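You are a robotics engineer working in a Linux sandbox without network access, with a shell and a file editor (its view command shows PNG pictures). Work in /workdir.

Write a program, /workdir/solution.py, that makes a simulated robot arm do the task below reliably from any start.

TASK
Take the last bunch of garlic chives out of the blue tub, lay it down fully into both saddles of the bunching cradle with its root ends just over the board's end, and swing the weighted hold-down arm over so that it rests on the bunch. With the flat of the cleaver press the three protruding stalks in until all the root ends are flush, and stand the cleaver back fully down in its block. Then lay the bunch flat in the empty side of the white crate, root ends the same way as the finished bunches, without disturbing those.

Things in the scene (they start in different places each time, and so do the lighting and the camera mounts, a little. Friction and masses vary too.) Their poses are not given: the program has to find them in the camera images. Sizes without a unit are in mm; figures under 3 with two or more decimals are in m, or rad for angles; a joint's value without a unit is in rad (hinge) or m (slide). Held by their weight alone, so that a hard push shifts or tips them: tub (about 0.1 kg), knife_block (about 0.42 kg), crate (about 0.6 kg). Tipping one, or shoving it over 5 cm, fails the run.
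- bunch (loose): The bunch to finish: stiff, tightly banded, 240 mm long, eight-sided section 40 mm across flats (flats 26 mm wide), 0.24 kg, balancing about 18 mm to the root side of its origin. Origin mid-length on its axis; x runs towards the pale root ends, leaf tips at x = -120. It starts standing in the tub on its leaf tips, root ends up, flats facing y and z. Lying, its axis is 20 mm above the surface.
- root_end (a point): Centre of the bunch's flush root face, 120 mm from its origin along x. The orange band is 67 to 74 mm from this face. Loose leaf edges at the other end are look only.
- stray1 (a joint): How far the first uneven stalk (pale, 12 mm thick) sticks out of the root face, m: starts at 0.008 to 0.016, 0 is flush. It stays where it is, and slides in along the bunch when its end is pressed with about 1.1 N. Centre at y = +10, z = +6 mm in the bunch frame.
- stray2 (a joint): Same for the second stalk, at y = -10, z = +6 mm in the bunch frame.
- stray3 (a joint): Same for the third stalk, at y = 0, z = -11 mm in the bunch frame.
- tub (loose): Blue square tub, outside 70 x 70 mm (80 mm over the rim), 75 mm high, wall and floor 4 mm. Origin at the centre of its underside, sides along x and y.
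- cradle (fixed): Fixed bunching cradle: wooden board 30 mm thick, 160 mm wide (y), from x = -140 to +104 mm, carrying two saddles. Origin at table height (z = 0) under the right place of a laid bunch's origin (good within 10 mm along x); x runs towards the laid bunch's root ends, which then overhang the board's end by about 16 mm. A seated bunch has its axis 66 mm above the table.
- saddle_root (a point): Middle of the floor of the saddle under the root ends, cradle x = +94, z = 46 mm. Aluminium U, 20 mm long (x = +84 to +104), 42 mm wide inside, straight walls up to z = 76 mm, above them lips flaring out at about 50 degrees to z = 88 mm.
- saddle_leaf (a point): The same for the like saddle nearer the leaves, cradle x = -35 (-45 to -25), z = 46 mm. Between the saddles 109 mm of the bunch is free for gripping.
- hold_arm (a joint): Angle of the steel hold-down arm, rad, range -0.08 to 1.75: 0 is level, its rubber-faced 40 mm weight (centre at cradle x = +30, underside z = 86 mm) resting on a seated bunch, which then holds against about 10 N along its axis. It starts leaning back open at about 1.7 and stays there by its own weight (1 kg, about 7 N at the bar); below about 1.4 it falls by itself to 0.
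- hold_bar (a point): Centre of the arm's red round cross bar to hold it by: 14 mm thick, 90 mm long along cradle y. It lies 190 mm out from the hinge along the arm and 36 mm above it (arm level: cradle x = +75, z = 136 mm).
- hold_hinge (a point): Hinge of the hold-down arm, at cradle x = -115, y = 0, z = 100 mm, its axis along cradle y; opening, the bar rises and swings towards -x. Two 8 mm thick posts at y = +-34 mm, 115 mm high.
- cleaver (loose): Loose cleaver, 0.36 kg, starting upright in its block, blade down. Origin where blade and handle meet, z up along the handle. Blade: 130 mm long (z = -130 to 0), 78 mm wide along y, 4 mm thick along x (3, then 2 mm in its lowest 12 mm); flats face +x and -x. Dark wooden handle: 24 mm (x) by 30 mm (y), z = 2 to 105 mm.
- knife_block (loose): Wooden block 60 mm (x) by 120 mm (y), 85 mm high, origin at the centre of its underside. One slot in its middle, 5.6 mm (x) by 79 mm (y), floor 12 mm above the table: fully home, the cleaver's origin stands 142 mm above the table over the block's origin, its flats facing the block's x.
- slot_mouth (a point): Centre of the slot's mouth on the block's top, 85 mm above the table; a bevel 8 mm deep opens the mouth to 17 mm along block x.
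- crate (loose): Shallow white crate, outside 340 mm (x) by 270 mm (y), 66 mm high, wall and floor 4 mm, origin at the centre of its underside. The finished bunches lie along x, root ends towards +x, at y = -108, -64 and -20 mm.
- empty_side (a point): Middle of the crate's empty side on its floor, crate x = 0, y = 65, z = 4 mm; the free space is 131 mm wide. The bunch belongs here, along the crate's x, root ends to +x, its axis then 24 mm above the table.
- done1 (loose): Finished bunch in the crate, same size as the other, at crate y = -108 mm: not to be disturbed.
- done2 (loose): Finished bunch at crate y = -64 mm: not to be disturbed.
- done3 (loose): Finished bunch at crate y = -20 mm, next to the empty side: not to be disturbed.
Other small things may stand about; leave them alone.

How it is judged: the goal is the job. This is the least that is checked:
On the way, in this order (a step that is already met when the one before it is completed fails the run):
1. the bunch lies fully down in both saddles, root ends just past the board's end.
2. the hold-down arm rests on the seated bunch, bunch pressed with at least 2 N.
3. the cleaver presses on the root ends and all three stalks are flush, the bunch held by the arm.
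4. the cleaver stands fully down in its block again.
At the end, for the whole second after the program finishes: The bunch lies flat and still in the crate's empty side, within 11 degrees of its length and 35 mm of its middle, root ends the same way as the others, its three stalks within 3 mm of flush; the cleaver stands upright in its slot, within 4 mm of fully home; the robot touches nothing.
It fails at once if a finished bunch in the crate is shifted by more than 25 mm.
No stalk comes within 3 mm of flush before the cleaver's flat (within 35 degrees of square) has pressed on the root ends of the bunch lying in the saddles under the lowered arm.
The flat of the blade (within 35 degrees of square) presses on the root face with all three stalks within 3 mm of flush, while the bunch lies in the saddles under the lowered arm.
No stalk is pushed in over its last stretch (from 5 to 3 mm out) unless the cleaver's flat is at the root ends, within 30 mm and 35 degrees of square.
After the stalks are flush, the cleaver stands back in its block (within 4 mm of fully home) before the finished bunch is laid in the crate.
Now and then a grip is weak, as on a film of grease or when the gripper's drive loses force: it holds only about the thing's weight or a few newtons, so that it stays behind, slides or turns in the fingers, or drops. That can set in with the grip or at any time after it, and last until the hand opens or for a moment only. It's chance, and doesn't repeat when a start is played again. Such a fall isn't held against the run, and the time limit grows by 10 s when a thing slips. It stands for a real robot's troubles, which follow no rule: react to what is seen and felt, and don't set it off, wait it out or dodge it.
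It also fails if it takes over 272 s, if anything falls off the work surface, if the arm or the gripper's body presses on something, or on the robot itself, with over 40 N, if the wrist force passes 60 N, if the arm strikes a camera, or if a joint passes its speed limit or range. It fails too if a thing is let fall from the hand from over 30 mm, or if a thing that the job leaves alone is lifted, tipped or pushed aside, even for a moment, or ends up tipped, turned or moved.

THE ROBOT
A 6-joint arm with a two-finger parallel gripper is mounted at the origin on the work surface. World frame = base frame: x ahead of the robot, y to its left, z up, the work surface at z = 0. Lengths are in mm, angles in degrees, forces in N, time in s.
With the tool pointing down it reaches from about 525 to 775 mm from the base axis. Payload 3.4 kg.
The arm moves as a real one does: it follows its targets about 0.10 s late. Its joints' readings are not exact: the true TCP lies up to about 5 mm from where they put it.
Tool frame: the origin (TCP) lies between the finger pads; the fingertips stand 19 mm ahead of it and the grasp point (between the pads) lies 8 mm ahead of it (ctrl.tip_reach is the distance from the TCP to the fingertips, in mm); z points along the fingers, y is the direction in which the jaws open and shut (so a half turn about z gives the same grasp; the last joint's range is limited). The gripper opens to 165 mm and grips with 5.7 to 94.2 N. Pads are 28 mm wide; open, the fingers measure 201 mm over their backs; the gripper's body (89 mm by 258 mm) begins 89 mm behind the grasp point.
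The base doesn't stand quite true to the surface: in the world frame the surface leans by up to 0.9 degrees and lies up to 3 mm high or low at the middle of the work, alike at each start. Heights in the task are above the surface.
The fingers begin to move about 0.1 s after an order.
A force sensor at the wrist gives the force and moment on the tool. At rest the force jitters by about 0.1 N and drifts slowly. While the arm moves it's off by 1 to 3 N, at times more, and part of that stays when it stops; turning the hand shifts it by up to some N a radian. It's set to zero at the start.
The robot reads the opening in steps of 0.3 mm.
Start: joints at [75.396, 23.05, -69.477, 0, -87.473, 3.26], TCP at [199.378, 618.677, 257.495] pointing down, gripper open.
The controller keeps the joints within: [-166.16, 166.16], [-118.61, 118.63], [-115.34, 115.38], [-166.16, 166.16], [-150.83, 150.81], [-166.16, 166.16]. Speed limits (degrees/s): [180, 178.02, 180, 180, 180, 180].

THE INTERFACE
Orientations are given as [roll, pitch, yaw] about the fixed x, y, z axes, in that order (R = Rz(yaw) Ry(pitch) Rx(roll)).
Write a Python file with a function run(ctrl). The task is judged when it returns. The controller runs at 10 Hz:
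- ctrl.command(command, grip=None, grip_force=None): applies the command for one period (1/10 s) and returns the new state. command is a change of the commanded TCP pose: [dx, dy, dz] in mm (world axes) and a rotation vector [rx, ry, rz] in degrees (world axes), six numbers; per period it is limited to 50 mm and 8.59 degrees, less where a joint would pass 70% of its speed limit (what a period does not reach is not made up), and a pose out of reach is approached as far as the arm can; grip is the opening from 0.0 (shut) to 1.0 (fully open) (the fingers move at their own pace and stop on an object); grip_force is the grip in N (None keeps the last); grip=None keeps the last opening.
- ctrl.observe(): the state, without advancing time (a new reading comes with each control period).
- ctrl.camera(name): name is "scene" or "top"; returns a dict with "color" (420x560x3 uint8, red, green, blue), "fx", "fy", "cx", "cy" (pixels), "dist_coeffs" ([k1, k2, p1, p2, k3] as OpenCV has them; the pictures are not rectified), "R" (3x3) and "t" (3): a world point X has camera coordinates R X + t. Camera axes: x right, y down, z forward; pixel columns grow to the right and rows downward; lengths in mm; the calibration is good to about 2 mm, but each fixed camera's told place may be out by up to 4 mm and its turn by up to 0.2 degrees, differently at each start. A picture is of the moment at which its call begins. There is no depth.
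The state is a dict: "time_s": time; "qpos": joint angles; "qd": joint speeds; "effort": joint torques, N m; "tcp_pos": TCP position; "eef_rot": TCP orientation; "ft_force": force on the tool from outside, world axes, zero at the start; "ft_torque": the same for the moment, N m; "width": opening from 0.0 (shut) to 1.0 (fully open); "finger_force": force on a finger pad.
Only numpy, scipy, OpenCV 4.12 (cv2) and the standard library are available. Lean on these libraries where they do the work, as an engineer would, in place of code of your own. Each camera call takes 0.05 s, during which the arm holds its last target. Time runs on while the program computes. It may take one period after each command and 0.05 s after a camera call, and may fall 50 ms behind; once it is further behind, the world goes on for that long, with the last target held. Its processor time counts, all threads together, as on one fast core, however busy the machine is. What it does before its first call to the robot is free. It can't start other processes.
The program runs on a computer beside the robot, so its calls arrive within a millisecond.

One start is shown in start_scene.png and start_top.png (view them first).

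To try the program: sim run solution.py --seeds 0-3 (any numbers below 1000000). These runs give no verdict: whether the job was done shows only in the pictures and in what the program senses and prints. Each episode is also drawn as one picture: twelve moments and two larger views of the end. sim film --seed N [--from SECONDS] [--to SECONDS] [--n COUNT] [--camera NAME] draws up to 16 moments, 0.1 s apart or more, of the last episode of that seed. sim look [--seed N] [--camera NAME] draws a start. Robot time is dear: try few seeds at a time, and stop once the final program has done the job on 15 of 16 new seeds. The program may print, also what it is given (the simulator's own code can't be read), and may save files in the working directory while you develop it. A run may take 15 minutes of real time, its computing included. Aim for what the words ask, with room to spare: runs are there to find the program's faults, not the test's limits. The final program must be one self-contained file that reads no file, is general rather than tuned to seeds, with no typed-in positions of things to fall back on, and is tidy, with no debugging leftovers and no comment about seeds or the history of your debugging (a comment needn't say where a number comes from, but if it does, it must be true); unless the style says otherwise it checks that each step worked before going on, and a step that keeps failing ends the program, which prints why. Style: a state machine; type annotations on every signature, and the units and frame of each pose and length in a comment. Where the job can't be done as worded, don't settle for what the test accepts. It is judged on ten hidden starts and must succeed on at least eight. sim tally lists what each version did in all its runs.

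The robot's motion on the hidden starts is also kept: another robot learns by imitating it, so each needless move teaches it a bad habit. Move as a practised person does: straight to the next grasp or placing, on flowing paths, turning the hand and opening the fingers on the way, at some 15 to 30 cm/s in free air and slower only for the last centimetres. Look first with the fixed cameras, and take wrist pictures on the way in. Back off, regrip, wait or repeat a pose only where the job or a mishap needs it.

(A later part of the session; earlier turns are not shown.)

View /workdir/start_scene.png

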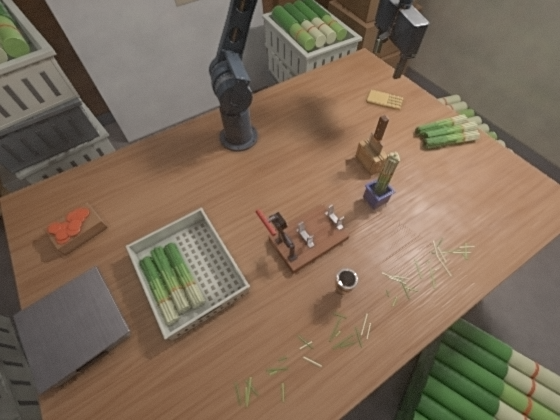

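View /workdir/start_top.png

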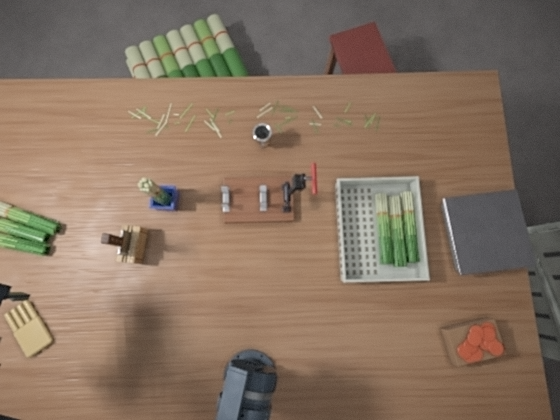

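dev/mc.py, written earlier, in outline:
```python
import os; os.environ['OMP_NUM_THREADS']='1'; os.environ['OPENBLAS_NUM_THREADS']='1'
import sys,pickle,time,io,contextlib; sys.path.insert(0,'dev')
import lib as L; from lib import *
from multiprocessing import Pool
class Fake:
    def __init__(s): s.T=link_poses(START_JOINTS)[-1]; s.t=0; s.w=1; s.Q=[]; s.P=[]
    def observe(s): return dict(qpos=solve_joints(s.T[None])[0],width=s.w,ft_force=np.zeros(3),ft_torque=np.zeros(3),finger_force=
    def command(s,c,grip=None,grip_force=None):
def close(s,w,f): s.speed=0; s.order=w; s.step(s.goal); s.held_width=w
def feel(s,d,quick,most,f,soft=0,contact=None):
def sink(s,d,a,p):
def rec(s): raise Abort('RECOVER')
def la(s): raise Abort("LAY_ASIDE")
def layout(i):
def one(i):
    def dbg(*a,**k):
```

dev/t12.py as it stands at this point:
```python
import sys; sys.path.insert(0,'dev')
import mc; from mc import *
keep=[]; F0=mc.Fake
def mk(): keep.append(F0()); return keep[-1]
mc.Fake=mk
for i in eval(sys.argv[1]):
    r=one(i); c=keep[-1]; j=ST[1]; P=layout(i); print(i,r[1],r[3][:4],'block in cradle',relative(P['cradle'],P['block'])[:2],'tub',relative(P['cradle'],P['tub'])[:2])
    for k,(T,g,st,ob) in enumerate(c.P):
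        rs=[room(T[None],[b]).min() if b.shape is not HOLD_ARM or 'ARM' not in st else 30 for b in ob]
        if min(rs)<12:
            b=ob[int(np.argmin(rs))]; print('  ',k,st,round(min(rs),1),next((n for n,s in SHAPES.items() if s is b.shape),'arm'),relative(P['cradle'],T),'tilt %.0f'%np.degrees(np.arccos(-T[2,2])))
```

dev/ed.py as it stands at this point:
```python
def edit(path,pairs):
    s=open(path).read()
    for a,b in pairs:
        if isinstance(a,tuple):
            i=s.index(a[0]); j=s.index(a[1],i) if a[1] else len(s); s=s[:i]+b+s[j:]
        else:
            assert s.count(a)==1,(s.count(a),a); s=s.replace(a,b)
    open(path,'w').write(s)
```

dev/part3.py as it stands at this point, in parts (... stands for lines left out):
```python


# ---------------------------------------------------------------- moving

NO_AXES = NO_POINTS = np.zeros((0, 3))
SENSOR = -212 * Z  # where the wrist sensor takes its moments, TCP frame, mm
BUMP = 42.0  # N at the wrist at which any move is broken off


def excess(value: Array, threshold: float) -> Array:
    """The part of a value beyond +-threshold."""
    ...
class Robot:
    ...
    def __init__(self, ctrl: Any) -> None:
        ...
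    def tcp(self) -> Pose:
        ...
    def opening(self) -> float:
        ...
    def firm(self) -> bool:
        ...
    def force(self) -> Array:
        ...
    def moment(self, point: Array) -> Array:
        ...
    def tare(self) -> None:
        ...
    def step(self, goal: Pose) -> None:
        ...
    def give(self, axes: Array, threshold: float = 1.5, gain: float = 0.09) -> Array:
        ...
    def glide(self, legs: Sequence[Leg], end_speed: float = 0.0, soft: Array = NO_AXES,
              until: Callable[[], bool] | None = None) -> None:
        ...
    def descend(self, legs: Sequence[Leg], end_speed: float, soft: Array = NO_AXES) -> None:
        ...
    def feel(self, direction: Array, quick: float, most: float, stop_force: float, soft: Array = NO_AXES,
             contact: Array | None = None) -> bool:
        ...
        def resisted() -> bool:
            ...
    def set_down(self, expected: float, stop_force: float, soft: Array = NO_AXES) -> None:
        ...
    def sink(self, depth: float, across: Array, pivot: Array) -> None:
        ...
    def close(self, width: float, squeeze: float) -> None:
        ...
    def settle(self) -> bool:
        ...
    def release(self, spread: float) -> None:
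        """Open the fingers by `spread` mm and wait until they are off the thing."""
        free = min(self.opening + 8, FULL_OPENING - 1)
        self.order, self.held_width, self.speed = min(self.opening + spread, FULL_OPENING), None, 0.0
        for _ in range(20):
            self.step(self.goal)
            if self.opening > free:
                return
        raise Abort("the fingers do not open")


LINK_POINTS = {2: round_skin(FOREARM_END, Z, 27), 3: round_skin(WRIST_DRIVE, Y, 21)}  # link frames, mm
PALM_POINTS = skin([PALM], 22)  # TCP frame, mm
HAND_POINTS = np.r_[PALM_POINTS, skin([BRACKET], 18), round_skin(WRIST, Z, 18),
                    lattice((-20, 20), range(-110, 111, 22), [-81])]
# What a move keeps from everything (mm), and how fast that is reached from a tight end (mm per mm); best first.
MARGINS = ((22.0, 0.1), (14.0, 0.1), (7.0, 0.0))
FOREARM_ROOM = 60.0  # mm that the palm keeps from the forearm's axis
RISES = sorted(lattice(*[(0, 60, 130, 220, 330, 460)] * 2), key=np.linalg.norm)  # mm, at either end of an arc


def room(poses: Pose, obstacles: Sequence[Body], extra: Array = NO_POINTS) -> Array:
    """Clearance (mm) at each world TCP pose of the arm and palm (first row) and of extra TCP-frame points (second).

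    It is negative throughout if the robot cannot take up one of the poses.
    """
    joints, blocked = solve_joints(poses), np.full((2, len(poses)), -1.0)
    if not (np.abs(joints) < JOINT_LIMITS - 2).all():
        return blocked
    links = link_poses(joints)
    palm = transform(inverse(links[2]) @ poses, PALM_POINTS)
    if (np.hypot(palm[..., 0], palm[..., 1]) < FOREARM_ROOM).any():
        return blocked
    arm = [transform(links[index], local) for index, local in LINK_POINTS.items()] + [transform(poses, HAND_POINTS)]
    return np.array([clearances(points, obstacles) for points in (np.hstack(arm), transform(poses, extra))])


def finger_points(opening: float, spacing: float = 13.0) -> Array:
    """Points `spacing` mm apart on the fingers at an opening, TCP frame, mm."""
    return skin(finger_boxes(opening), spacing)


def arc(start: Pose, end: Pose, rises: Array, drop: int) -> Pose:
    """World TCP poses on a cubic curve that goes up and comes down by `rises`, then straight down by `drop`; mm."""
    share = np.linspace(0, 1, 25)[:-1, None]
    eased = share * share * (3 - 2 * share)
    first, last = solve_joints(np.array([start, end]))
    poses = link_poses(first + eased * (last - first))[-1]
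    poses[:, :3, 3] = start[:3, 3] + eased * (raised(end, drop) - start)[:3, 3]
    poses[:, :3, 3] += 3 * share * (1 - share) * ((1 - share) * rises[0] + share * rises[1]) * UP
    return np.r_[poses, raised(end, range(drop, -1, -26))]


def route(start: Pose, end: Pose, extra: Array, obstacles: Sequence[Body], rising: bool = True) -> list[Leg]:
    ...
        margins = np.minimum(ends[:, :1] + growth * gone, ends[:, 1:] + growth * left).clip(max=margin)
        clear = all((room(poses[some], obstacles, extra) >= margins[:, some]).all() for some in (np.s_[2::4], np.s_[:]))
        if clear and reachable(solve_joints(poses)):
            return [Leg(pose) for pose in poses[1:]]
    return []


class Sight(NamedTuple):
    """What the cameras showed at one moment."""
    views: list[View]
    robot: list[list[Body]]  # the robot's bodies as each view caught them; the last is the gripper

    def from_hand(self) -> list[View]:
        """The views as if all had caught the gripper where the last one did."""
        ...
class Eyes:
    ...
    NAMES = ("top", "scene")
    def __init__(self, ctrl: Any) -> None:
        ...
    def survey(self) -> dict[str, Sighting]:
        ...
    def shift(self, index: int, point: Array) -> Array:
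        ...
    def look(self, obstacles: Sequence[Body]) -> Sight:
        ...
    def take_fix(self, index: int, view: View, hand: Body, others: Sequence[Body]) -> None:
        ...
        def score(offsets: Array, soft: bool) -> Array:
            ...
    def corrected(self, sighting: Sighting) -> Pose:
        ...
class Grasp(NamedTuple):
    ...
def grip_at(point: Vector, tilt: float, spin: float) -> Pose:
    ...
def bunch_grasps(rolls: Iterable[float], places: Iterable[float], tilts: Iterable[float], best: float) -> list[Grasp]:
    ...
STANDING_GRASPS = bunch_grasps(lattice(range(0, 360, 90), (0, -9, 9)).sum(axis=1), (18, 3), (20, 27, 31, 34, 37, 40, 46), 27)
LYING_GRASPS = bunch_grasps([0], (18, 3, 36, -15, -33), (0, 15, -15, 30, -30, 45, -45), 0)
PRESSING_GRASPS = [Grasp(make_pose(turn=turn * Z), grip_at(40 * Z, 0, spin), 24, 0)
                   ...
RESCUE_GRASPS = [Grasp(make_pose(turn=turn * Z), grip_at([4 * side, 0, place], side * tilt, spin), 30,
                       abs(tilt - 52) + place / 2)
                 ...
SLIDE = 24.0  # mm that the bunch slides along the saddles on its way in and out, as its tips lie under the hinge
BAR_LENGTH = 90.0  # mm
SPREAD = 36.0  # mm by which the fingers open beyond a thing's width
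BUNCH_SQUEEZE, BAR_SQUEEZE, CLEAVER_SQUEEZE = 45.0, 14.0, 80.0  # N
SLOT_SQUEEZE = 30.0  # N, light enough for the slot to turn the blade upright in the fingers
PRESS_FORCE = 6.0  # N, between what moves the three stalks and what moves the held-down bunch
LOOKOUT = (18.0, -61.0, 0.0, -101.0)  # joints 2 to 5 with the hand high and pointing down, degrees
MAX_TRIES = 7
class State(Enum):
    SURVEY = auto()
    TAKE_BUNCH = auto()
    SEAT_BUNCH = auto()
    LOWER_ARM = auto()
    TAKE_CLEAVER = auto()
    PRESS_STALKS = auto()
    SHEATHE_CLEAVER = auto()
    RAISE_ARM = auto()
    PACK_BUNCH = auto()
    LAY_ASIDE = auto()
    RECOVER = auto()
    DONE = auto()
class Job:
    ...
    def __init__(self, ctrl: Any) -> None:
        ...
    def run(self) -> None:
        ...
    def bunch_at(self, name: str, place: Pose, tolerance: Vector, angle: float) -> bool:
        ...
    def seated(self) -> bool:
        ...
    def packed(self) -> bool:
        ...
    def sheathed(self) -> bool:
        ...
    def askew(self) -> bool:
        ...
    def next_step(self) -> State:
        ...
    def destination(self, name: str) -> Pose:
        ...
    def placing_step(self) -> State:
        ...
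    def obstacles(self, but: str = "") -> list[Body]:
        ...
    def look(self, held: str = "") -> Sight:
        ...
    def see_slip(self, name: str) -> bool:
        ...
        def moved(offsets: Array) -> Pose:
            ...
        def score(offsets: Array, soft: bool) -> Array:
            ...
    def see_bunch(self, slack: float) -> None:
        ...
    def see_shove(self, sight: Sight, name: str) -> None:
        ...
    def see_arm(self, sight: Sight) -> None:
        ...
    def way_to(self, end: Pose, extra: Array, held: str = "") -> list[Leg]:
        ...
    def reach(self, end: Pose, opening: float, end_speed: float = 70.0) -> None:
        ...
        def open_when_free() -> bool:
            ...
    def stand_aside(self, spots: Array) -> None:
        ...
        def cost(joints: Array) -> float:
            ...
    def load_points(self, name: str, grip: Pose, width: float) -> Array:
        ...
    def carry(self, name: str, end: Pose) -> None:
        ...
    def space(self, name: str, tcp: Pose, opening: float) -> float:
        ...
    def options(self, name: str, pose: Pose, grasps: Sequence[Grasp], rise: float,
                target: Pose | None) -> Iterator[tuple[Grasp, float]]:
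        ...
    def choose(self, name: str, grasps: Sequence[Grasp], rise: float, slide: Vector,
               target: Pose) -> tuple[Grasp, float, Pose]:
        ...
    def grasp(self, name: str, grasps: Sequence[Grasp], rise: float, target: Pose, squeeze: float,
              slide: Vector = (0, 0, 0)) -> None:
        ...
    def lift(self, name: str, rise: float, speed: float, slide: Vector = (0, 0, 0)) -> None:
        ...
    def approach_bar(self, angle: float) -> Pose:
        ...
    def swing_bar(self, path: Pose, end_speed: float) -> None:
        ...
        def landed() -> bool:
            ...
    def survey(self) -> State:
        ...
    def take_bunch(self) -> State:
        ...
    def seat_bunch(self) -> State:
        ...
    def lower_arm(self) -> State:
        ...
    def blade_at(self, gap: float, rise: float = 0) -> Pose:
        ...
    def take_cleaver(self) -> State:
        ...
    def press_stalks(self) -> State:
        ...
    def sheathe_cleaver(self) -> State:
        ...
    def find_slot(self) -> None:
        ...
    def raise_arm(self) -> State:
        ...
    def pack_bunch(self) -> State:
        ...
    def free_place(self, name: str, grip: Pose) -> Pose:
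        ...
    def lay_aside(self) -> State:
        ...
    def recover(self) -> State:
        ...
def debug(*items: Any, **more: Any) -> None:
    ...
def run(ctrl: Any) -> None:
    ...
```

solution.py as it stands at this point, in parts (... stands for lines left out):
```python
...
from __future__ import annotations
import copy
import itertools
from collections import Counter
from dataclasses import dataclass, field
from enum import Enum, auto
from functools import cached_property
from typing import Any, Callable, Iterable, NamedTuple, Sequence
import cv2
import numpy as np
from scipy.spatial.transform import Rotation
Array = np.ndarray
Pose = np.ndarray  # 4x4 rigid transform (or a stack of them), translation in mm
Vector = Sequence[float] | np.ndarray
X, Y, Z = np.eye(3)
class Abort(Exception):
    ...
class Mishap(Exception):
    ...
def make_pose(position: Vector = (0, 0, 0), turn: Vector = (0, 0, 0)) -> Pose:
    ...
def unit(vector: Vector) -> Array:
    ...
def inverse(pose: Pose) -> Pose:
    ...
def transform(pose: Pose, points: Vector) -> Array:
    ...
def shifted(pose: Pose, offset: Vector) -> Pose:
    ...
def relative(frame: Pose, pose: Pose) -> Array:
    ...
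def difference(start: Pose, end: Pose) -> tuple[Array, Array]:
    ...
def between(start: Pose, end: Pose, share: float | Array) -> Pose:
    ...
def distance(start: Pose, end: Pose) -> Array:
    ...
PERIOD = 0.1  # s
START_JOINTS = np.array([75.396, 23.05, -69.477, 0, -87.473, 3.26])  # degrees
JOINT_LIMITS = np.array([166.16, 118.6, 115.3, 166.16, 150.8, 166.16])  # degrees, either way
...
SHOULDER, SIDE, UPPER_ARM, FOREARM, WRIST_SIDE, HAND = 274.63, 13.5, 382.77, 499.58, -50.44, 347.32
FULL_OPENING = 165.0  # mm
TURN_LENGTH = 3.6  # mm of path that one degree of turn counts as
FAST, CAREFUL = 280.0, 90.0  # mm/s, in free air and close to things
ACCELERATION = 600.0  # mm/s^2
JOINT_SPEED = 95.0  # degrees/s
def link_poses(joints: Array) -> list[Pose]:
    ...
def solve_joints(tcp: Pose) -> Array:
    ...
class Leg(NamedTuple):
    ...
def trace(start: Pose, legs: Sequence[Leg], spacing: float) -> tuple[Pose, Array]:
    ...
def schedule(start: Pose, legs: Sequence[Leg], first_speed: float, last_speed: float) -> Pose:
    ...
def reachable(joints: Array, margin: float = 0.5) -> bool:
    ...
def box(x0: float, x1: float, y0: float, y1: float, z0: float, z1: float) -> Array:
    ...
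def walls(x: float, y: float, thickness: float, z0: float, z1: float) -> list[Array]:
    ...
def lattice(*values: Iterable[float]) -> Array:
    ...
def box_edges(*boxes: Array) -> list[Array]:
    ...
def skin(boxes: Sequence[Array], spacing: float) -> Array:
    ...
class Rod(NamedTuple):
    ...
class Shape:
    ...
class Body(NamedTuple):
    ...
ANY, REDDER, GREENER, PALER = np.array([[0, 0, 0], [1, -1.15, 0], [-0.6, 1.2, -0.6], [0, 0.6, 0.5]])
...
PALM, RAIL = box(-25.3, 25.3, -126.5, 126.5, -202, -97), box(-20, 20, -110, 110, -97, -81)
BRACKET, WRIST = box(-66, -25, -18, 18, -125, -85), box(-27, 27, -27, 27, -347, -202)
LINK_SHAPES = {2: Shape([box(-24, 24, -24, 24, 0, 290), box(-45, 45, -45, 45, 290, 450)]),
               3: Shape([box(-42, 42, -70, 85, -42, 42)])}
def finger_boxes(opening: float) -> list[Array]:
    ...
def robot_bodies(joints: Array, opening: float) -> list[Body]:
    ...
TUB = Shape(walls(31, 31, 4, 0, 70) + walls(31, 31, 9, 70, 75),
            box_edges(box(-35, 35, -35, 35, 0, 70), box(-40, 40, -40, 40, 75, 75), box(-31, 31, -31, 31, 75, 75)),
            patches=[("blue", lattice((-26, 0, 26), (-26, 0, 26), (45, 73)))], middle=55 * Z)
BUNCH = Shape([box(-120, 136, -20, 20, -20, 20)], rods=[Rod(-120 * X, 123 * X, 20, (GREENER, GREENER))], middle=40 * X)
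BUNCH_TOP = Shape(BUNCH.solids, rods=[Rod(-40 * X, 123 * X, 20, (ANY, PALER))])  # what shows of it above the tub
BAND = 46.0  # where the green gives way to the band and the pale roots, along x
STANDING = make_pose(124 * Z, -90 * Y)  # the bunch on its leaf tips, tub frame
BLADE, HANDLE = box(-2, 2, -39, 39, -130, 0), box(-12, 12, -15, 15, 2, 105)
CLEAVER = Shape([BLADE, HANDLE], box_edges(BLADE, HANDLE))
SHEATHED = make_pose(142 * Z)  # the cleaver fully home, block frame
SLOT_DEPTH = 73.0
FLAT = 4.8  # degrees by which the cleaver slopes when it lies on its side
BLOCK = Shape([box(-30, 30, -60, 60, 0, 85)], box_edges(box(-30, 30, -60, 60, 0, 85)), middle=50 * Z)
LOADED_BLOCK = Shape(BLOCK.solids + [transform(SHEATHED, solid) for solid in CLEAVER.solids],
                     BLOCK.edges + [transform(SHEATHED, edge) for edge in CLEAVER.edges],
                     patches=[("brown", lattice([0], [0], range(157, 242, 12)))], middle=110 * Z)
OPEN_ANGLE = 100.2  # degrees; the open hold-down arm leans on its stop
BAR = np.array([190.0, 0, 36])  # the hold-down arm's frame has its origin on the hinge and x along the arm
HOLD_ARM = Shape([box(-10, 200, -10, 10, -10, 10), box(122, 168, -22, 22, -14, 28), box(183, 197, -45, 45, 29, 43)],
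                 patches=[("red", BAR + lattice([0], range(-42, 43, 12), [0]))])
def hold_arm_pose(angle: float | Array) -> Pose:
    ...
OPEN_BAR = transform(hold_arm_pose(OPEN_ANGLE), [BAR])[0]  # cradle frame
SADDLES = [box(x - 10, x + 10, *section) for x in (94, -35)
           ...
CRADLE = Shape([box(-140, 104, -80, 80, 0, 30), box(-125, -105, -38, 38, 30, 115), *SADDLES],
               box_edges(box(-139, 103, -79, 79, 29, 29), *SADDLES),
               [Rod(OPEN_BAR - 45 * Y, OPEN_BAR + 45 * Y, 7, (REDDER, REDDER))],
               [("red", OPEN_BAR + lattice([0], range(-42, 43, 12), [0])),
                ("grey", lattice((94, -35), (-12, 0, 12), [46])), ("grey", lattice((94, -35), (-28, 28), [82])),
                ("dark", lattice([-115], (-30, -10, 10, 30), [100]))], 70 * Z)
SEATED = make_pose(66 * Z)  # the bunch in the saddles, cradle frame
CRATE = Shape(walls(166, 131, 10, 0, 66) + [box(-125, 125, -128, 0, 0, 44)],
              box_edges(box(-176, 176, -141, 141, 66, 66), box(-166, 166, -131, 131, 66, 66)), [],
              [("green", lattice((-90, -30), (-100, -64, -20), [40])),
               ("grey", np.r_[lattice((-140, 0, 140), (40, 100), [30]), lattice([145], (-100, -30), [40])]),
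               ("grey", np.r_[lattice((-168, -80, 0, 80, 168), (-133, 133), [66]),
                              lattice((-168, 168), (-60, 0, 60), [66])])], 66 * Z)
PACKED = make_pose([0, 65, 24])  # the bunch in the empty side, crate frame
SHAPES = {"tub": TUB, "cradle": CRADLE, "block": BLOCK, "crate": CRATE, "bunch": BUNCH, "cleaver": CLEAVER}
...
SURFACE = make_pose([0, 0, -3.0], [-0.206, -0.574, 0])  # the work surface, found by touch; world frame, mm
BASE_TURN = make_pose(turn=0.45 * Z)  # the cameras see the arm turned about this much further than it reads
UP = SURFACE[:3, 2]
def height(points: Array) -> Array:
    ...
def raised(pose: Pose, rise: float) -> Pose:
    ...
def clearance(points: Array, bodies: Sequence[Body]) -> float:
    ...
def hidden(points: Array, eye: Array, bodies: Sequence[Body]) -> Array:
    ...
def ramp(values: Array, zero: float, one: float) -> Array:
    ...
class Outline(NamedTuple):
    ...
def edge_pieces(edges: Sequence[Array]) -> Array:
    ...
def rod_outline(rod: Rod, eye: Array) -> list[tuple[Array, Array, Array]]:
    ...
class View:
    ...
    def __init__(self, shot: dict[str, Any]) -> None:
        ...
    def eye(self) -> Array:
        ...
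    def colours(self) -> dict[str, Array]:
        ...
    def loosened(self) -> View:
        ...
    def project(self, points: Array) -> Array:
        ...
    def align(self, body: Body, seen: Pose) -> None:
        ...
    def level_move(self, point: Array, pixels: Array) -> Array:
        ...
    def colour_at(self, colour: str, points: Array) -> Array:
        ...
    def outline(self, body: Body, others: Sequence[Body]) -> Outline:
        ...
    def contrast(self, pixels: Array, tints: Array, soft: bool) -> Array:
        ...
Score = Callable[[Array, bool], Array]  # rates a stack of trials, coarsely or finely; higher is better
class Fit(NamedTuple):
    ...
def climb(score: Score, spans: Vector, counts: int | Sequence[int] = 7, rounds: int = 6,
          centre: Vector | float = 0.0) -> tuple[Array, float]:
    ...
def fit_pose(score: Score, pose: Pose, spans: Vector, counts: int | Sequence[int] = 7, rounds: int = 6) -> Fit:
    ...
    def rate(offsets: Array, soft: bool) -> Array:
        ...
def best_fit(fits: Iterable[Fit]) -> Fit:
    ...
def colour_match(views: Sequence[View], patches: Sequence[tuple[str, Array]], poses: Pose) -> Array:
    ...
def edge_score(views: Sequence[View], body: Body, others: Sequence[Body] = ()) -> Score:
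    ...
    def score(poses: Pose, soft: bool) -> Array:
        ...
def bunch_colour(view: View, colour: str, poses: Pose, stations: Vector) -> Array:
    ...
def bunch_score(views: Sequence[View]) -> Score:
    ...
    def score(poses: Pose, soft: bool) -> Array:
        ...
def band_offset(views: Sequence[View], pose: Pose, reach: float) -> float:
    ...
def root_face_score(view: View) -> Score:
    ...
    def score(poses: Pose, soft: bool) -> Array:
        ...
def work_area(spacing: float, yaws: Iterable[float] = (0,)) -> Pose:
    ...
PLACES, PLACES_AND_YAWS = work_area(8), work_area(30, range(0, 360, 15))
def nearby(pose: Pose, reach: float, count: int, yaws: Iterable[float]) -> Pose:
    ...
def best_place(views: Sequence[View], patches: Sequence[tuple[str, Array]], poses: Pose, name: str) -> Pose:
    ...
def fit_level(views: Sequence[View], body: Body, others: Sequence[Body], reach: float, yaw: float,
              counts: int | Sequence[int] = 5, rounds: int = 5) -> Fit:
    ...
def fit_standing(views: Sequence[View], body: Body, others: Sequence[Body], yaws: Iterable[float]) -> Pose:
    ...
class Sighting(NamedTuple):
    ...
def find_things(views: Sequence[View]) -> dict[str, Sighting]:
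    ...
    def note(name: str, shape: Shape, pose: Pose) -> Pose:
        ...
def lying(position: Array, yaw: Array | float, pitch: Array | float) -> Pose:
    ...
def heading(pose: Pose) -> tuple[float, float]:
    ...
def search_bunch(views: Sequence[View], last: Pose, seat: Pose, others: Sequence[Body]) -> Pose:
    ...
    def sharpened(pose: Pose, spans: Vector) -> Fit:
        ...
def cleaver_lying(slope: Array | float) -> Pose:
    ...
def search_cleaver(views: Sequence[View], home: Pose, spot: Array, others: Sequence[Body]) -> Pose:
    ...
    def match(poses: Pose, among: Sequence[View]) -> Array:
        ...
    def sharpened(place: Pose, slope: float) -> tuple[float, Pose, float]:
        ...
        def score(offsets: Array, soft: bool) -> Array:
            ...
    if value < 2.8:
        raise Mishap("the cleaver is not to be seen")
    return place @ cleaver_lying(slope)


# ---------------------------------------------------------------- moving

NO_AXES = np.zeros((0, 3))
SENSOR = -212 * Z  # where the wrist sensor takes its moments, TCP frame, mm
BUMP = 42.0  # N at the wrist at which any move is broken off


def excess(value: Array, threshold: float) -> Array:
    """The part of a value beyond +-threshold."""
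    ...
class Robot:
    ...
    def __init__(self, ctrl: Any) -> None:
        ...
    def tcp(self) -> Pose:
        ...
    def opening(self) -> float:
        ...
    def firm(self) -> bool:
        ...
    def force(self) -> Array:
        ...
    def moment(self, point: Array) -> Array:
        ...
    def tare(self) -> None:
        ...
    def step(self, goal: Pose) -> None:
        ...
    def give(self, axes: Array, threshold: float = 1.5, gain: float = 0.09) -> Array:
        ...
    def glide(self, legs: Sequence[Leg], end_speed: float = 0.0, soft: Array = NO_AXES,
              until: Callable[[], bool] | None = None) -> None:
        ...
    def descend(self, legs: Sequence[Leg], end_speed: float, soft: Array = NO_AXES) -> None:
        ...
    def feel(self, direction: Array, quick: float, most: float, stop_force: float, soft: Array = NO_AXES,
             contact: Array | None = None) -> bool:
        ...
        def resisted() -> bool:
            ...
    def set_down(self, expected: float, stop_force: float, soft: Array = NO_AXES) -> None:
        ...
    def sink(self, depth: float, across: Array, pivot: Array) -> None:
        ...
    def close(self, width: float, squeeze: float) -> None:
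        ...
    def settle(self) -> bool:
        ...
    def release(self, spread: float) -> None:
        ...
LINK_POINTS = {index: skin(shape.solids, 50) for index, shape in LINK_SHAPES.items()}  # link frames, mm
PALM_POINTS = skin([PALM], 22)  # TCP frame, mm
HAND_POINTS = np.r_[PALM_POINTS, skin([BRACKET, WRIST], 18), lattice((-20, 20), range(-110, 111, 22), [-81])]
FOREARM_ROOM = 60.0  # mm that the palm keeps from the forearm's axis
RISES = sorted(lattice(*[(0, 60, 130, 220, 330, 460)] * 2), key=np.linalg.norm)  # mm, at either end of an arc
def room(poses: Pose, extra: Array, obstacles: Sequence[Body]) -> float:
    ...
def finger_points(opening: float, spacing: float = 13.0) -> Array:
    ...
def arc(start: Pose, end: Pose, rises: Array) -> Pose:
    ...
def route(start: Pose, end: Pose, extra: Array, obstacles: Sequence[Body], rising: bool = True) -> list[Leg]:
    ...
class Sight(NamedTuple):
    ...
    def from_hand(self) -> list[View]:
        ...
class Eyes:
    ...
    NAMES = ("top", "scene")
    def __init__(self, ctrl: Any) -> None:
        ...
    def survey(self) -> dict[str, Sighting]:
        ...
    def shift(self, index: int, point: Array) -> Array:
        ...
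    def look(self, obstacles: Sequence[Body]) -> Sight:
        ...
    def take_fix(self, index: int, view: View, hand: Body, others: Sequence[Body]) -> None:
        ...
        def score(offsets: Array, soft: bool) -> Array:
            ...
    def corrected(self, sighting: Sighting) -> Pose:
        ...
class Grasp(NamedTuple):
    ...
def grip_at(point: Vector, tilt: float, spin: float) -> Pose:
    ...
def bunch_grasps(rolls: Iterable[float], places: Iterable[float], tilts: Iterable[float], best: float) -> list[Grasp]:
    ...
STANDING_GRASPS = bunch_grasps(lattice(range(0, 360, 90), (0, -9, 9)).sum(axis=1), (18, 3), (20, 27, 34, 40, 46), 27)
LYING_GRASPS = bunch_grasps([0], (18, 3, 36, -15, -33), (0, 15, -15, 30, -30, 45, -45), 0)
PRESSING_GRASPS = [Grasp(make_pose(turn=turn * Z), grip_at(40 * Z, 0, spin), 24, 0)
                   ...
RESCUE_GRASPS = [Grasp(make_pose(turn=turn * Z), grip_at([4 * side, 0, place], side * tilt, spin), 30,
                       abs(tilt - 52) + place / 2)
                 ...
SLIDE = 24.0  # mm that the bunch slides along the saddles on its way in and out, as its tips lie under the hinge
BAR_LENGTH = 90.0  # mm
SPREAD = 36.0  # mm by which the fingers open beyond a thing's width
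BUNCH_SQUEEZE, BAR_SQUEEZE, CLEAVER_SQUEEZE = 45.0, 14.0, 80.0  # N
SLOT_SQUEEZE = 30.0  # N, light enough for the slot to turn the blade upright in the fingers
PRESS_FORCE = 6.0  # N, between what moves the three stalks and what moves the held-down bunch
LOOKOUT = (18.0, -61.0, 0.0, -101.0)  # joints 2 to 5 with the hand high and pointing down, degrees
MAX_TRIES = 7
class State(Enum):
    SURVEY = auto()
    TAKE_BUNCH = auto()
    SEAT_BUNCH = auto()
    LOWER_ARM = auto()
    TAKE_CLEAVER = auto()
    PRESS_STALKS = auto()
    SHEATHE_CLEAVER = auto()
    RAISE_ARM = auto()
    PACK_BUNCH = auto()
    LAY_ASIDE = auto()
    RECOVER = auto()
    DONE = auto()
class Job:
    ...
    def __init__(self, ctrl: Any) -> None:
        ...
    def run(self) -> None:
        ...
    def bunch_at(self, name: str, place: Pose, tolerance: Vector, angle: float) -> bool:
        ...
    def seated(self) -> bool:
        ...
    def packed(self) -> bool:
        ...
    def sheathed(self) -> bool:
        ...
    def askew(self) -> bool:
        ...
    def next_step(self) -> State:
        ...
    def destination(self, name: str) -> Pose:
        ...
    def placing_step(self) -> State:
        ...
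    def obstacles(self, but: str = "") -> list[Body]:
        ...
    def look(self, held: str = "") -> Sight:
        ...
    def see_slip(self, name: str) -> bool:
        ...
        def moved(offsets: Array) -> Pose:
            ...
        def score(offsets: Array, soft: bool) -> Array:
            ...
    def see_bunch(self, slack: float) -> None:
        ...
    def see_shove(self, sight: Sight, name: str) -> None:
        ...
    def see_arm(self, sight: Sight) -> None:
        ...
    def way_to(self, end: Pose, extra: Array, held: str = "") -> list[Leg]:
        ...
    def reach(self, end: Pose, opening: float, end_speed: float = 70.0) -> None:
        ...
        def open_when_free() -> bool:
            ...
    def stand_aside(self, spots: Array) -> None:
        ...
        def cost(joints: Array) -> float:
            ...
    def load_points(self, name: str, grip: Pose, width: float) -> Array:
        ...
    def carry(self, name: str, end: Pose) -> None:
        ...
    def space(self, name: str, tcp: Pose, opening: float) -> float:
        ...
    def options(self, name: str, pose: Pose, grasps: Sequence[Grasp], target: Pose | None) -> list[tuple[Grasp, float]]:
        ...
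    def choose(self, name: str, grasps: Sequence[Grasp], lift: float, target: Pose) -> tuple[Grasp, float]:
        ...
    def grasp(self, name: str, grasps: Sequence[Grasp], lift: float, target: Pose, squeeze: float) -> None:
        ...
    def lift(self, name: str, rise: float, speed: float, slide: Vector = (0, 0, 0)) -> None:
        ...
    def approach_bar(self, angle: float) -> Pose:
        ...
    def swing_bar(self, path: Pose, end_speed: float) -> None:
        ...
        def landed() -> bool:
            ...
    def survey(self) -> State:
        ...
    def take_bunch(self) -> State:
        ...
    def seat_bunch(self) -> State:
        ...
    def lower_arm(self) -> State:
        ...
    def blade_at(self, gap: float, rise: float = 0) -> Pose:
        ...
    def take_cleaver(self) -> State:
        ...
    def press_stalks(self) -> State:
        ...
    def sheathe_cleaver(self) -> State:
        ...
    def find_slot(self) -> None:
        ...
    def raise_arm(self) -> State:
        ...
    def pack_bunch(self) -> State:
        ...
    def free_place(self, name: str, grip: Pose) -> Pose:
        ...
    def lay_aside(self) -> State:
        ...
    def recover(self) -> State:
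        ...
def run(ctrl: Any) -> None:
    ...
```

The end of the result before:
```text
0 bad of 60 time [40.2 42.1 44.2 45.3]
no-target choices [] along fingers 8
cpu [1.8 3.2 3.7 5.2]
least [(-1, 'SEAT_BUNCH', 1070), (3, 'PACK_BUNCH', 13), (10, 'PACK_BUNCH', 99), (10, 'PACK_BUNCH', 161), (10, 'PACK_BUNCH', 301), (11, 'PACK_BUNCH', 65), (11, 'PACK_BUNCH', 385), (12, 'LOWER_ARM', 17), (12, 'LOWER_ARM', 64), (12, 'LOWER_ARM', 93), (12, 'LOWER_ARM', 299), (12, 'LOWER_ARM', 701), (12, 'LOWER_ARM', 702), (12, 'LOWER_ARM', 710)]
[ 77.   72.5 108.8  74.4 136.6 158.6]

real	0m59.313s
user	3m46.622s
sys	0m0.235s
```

```bash
cd /workdir && cat > dev/t16.py <<'E'
import sys; sys.path.insert(0,'dev')
import mc; from mc import *
R0=L.route; A0=L.arc; N=[0,None]
def arc(s,e,r,d): N[0]+=1; N[1]=(r.round().tolist(),d); return A0(s,e,r,d)
def route(*a,**k):
    N[0]=0; t=time.process_time(); r=R0(*a,**k); OUT.append('%s:%d%s %.2f'%(ST[0][:6],N[0],N[1] if N[0]>1 else '',time.process_time()-t)); return r
L.route=route; L.arc=arc
for i in eval(sys.argv[1]):
    OUT=[]; r=one(i); print(i,r[4],r[3][-1],' | '.join(OUT))
E
python3 dev/t16.py "[0,2,4,6,8]"; python3 dev/t12.py "[1070,13]" | cut -c1-150 | head -30
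```

```text
0 42.20000000000033 cpu 2.5 TAKE_B:21([185.0, 385.0], 0) 0.10 | TAKE_B:79([60.0, 185.0], 0) 0.26 | TAKE_B:79([60.0, 185.0], 0) 0.23 | SEAT_B:21([185.0, 385.0], 0) 0.10 | LOWER_:1 0.01 | TAKE_C:1 0.01 | TAKE_C:2([55.0, 115.0], 0) 0.02 | TAKE_C:2([55.0, 115.0], 0) 0.02 | PRESS_:1 0.02 | SHEATH:1 0.01 | RAISE_:1 0.01 | TAKE_B:107([515.0, 385.0], 0) 0.49 | TAKE_B:1 0.02 | TAKE_B:1 0.02 | PACK_B:107([515.0, 385.0], 0) 0.52
2 41.800000000000324 cpu 2.2 TAKE_B:1 0.01 | TAKE_B:34([330.0, 515.0], 0) 0.22 | TAKE_B:34([330.0, 515.0], 0) 0.24 | SEAT_B:1 0.01 | LOWER_:1 0.02 | TAKE_C:1 0.01 | TAKE_C:2([55.0, 115.0], 0) 0.02 | TAKE_C:2([55.0, 115.0], 0) 0.02 | PRESS_:1 0.01 | SHEATH:1 0.01 | RAISE_:2([55.0, 115.0], 0) 0.02 | TAKE_B:105([515.0, 275.0], 0) 0.50 | TAKE_B:1 0.01 | TAKE_B:1 0.01 | PACK_B:105([515.0, 275.0], 0) 0.50
4 41.30000000000032 cpu 3.4 TAKE_B:12([115.0, 275.0], 0) 0.05 | TAKE_B:216([460.0, 515.0], 130) 0.42 | TAKE_B:216([460.0, 515.0], 130) 0.34 | TAKE_B:19([115.0, 385.0], 0) 0.07 | TAKE_B:149([0.0, 185.0], 0) 0.31 | TAKE_B:149([0.0, 185.0], 0) 0.32 | SEAT_B:19([115.0, 385.0], 0) 0.07 | LOWER_:1 0.01 | TAKE_C:1 0.02 | TAKE_C:2([55.0, 115.0], 0) 0.02 | TAKE_C:2([55.0, 115.0], 0) 0.02 | PRESS_:1 0.02 | SHEATH:1 0.01 | RAISE_:2([55.0, 115.0], 0) 0.02 | TAKE_B:105([515.0, 275.0], 0) 0.47 | TAKE_B:1 0.01 | TAKE_B:1 0.02 | PACK_B:105([515.0, 275.0], 0) 0.49
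6 42.40000000000033 cpu 2.0 TAKE_B:14([185.0, 275.0], 0) 0.05 | TAKE_B:149([0.0, 185.0], 0) 0.41 | TAKE_B:149([0.0, 185.0], 0) 0.43 | SEAT_B:14([185.0, 275.0], 0) 0.06 | LOWER_:1 0.02 | TAKE_C:1 0.02 | TAKE_C:2([55.0, 115.0], 0) 0.02 | TAKE_C:2([55.0, 115.0], 0) 0.02 | PRESS_:1 0.02 | SHEATH:1 0.01 | RAISE_:2([55.0, 115.0], 0) 0.02 | TAKE_B:36([515.0, 515.0], 0) 0.15 | TAKE_B:1 0.01 | TAKE_B:1 0.01 | PACK_B:36([515.0, 515.0], 0) 0.16
8 41.900000000000325 cpu 3.4 TAKE_B:25([55.0, 515.0], 0) 0.09 | TAKE_B:216([460.0, 515.0], 130) 0.48 | TAKE_B:0 0.00 | TAKE_B:14([185.0, 275.0], 0) 0.10 | TAKE_B:149([0.0, 185.0], 0) 0.39 | TAKE_B:149([0.0, 185.0], 0) 0.43 | SEAT_B:14([185.0, 275.0], 0) 0.10 | LOWER_:1 0.02 | TAKE_C:1 0.02 | TAKE_C:2([55.0, 115.0], 0) 0.03 | TAKE_C:2([55.0, 115.0], 0) 0.03 | PRESS_:1 0.01 | SHEATH:1 0.01 | RAISE_:2([55.0, 115.0], 0) 0.02 | TAKE_B:105([515.0, 275.0], 0) 0.52 | TAKE_B:1 0.01 | TAKE_B:1 0.01 | PACK_B:105([515.0, 275.0], 0) 0.51
1070  ['SURVEY@0', 'TAKE_B@0', '(np.float64(14.0), 76.0, False, 85)', 'SEAT_B@4'] block in cradle [274.3  53.7] tub [361.7 246.7]
   68 SEAT_BUNCH -1.0 tub [ 90.2  33.  475. ] tilt 37
13  ['SURVEY@0', 'TAKE_B@0', '(np.float64(0.0), 76.0, False, 85)', 'SEAT_B@4'] block in cradle [295.3   8.4] tub [391.8 143.2]
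   399 PACK_BUNCH 2.7 arm [-318.9   -4.3  187.3] tilt 15
   400 PACK_BUNCH 7.4 arm [-323.3   -4.3  167.1] tilt 15
   401 PACK_BUNCH 11.4 arm [-326.1   -4.4  149.5] tilt 16
```

```bash
cd /workdir && python3 - <<'E'
import sys; sys.path.insert(0,'dev')
from ed import edit
edit('dev/part3.py',[
(("# What a move keeps from","FOREARM_ROOM = 60"),"""# Kinds of path, the best first: the clearance kept (mm), how fast it is reached from a tight end (mm per mm),
# and the length of a straight drop to the goal (mm).
PATH_KINDS = ((20.0, 0.05, 0), (14.0, 0.05, 0), (14.0, 0.05, 130), (14.0, 0.0, 0))
"""),
(("def room(poses","def finger_points"),'''def room(poses: Pose, obstacles: Sequence[Body]) -> Array:
    """Clearance (mm) of the arm and palm at each world TCP pose; negative if the robot cannot take them all up."""
    joints, blocked = solve_joints(poses), np.full(len(poses), -1.0)
    if not reachable(joints, 2):
        return blocked
    links = link_poses(joints)
    palm = transform(inverse(links[2]) @ poses, PALM_POINTS)
    if (np.hypot(palm[..., 0], palm[..., 1]) < FOREARM_ROOM).any():
        return blocked
    arm = [transform(links[index], local) for index, local in LINK_POINTS.items()]
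    return clearances(np.hstack([*arm, transform(poses, HAND_POINTS)]), obstacles)


'''),
(("def arc(start","class Sight(NamedTuple)"),'''def arc(level: Pose, rises: Array, drop: int) -> Pose:
    """World TCP poses of a level path bent to go up and come down by `rises`, then straight down by `drop`; mm."""
    bend = 3 * SHARES * (1 - SHARES) * ((1 - SHARES) * rises[0] + SHARES * rises[1]) + drop * EASED
    return np.r_[raised(level, bend)[:-1], raised(level[-1], range(drop, -1, -26))]


def route(start: Pose, end: Pose, extra: Array, obstacles: Sequence[Body], rising: bool = True) -> list[Leg]:
    """Legs of the lowest arc between world TCP poses that keeps the robot and extra TCP-frame points clear.

    The arc starts upwards if the hand is already `rising`. There are no legs if no arc is clear.
    """
    def gaps(poses: Pose) -> Iterator[Array]:
        yield clearances(transform(poses, extra), obstacles)
        yield room(poses, obstacles)

    ends = 0.8 * np.array([[*itertools.chain(*gaps(pose[None]))] for pose in (start, end)])[..., None]
    if ends.min() < 0:
        return []
    first, last = solve_joints(np.array([start, end]))
    level = link_poses(first + np.outer(EASED, last - first))[-1]
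    level[:, :3, 3] = start[:3, 3] + np.outer(EASED, (end - start)[:3, 3])
    least_rises = min(55.0, 0.3 * distance(start, end)) * np.array([rising, 1])
    for (margin, growth, drop), rises in itertools.product(PATH_KINDS, RISES):
        poses = arc(level, least_rises + rises, drop)
        gone, left = (np.linalg.norm((poses - pose)[:, :3, 3], axis=1) for pose in (start, end))
        needs = np.minimum(ends[0] + growth * gone, ends[1] + growth * left).clip(max=margin)
        if all((gap >= need).all() for some in (np.s_[1::3], np.s_[:])
               for gap, need in zip(gaps(poses[some]), needs[:, some])):
            return [Leg(pose) for pose in poses[1:]]
    return []


'''),
("at either end of an arc\n","at either end of an arc\nSHARES = np.linspace(0, 1, 25)  # along an arc\nEASED = SHARES ** 2 * (3 - 2 * SHARES)\n"),
("NO_AXES = NO_POINTS = np.zeros((0, 3))","NO_AXES = np.zeros((0, 3))"),
])
edit('dev/t16.py',[("def arc(s,e,r,d)","def arc(s,r,d)"),("A0(s,e,r,d)","A0(s,r,d)")])
E
cat dev/core.py dev/part2.py dev/part3.py > dev/lib.py; python3 dev/t16.py "[0,2,4,6,8,10,12,14]"
```

```text
0 42.30000000000033 cpu 1.0 TAKE_B:16([275.0, 275.0], 0) 0.04 | TAKE_B:10([0.0, 275.0], 0) 0.02 | TAKE_B:10([0.0, 275.0], 0) 0.02 | SEAT_B:16([275.0, 275.0], 0) 0.04 | LOWER_:1 0.02 | TAKE_C:1 0.02 | TAKE_C:2([55.0, 115.0], 0) 0.02 | TAKE_C:2([55.0, 115.0], 0) 0.02 | PRESS_:1 0.02 | SHEATH:1 0.02 | RAISE_:1 0.02 | TAKE_B:35([515.0, 385.0], 0) 0.05 | TAKE_B:1 0.02 | TAKE_B:1 0.02 | PACK_B:35([515.0, 385.0], 0) 0.05
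2 41.00000000000031 cpu 0.9 TAKE_B:1 0.02 | TAKE_B:10([0.0, 275.0], 0) 0.02 | TAKE_B:10([0.0, 275.0], 0) 0.02 | SEAT_B:1 0.02 | LOWER_:1 0.02 | TAKE_C:1 0.02 | TAKE_C:2([55.0, 115.0], 0) 0.02 | TAKE_C:2([55.0, 115.0], 0) 0.02 | PRESS_:1 0.02 | SHEATH:1 0.02 | RAISE_:2([55.0, 115.0], 0) 0.02 | TAKE_B:35([515.0, 385.0], 0) 0.05 | TAKE_B:1 0.02 | TAKE_B:1 0.02 | PACK_B:35([515.0, 385.0], 0) 0.05
4 41.100000000000314 cpu 1.9 TAKE_B:10([55.0, 275.0], 0) 0.05 | TAKE_B:144([460.0, 515.0], 0) 0.18 | TAKE_B:144([460.0, 515.0], 0) 0.26 | TAKE_B:19([115.0, 385.0], 0) 0.04 | TAKE_B:144([460.0, 515.0], 0) 0.16 | TAKE_B:37([0.0, 55.0], 0) 0.07 | TAKE_B:37([0.0, 55.0], 0) 0.08 | SEAT_B:19([115.0, 385.0], 0) 0.05 | LOWER_:1 0.02 | TAKE_C:1 0.02 | TAKE_C:2([55.0, 115.0], 0) 0.02 | TAKE_C:2([55.0, 115.0], 0) 0.02 | PRESS_:1 0.02 | SHEATH:1 0.02 | RAISE_:2([55.0, 115.0], 0) 0.02 | TAKE_B:35([515.0, 385.0], 0) 0.05 | TAKE_B:1 0.02 | TAKE_B:1 0.02 | PACK_B:35([515.0, 385.0], 0) 0.04
6 41.60000000000032 cpu 1.3 TAKE_B:14([185.0, 275.0], 0) 0.03 | TAKE_B:144([460.0, 515.0], 0) 0.28 | TAKE_B:1 0.02 | TAKE_B:1 0.02 | SEAT_B:14([185.0, 275.0], 0) 0.03 | LOWER_:1 0.02 | TAKE_C:1 0.02 | TAKE_C:2([55.0, 115.0], 0) 0.02 | TAKE_C:2([55.0, 115.0], 0) 0.02 | PRESS_:1 0.02 | SHEATH:1 0.02 | RAISE_:2([55.0, 115.0], 0) 0.02 | TAKE_B:35([515.0, 385.0], 0) 0.05 | TAKE_B:1 0.02 | TAKE_B:1 0.02 | PACK_B:35([515.0, 385.0], 0) 0.05
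8 41.60000000000032 cpu 1.8 TAKE_B:25([55.0, 515.0], 0) 0.08 | TAKE_B:144([460.0, 515.0], 0) 0.19 | TAKE_B:0 0.00 | TAKE_B:14([185.0, 275.0], 0) 0.08 | TAKE_B:144([460.0, 515.0], 0) 0.23 | TAKE_B:37([0.0, 55.0], 0) 0.10 | TAKE_B:37([0.0, 55.0], 0) 0.09 | SEAT_B:14([185.0, 275.0], 0) 0.08 | LOWER_:1 0.02 | TAKE_C:1 0.02 | TAKE_C:2([55.0, 115.0], 0) 0.02 | TAKE_C:2([55.0, 115.0], 0) 0.02 | PRESS_:1 0.02 | SHEATH:1 0.02 | RAISE_:2([55.0, 115.0], 0) 0.02 | TAKE_B:35([515.0, 385.0], 0) 0.05 | TAKE_B:1 0.02 | TAKE_B:1 0.02 | PACK_B:35([515.0, 385.0], 0) 0.04
10 41.00000000000031 cpu 1.4 TAKE_B:9([185.0, 185.0], 0) 0.05 | TAKE_B:144([460.0, 515.0], 0) 0.18 | TAKE_B:37([0.0, 55.0], 0) 0.05 | TAKE_B:37([0.0, 55.0], 0) 0.05 | SEAT_B:9([185.0, 185.0], 0) 0.05 | LOWER_:1 0.02 | TAKE_C:1 0.02 | TAKE_C:2([55.0, 115.0], 0) 0.02 | TAKE_C:2([55.0, 115.0], 0) 0.02 | PRESS_:1 0.02 | SHEATH:1 0.02 | RAISE_:2([55.0, 115.0], 0) 0.02 | TAKE_B:35([515.0, 385.0], 0) 0.05 | TAKE_B:1 0.02 | TAKE_B:1 0.02 | PACK_B:35([515.0, 385.0], 0) 0.04
12 44.80000000000037 cpu 1.0 TAKE_B:1 0.02 | TAKE_B:25([0.0, 515.0], 0) 0.05 | TAKE_B:25([0.0, 515.0], 0) 0.05 | SEAT_B:1 0.02 | LOWER_:1 0.02 | TAKE_C:1 0.02 | TAKE_C:1 0.02 | TAKE_C:1 0.02 | PRESS_:1 0.02 | SHEATH:1 0.02 | RAISE_:1 0.02 | TAKE_B:35([515.0, 385.0], 0) 0.05 | TAKE_B:1 0.02 | TAKE_B:1 0.02 | PACK_B:35([515.0, 385.0], 0) 0.05
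14 41.900000000000325 cpu 0.9 TAKE_B:1 0.02 | TAKE_B:14([130.0, 275.0], 0) 0.03 | TAKE_B:14([130.0, 275.0], 0) 0.03 | SEAT_B:1 0.02 | LOWER_:1 0.02 | TAKE_C:1 0.01 | TAKE_C:2([55.0, 115.0], 0) 0.02 | TAKE_C:2([55.0, 115.0], 0) 0.02 | PRESS_:1 0.02 | SHEATH:1 0.02 | RAISE_:1 0.01 | TAKE_B:35([515.0, 385.0], 0) 0.05 | TAKE_B:1 0.02 | TAKE_B:1 0.02 | PACK_B:35([515.0, 385.0], 0) 0.05
```

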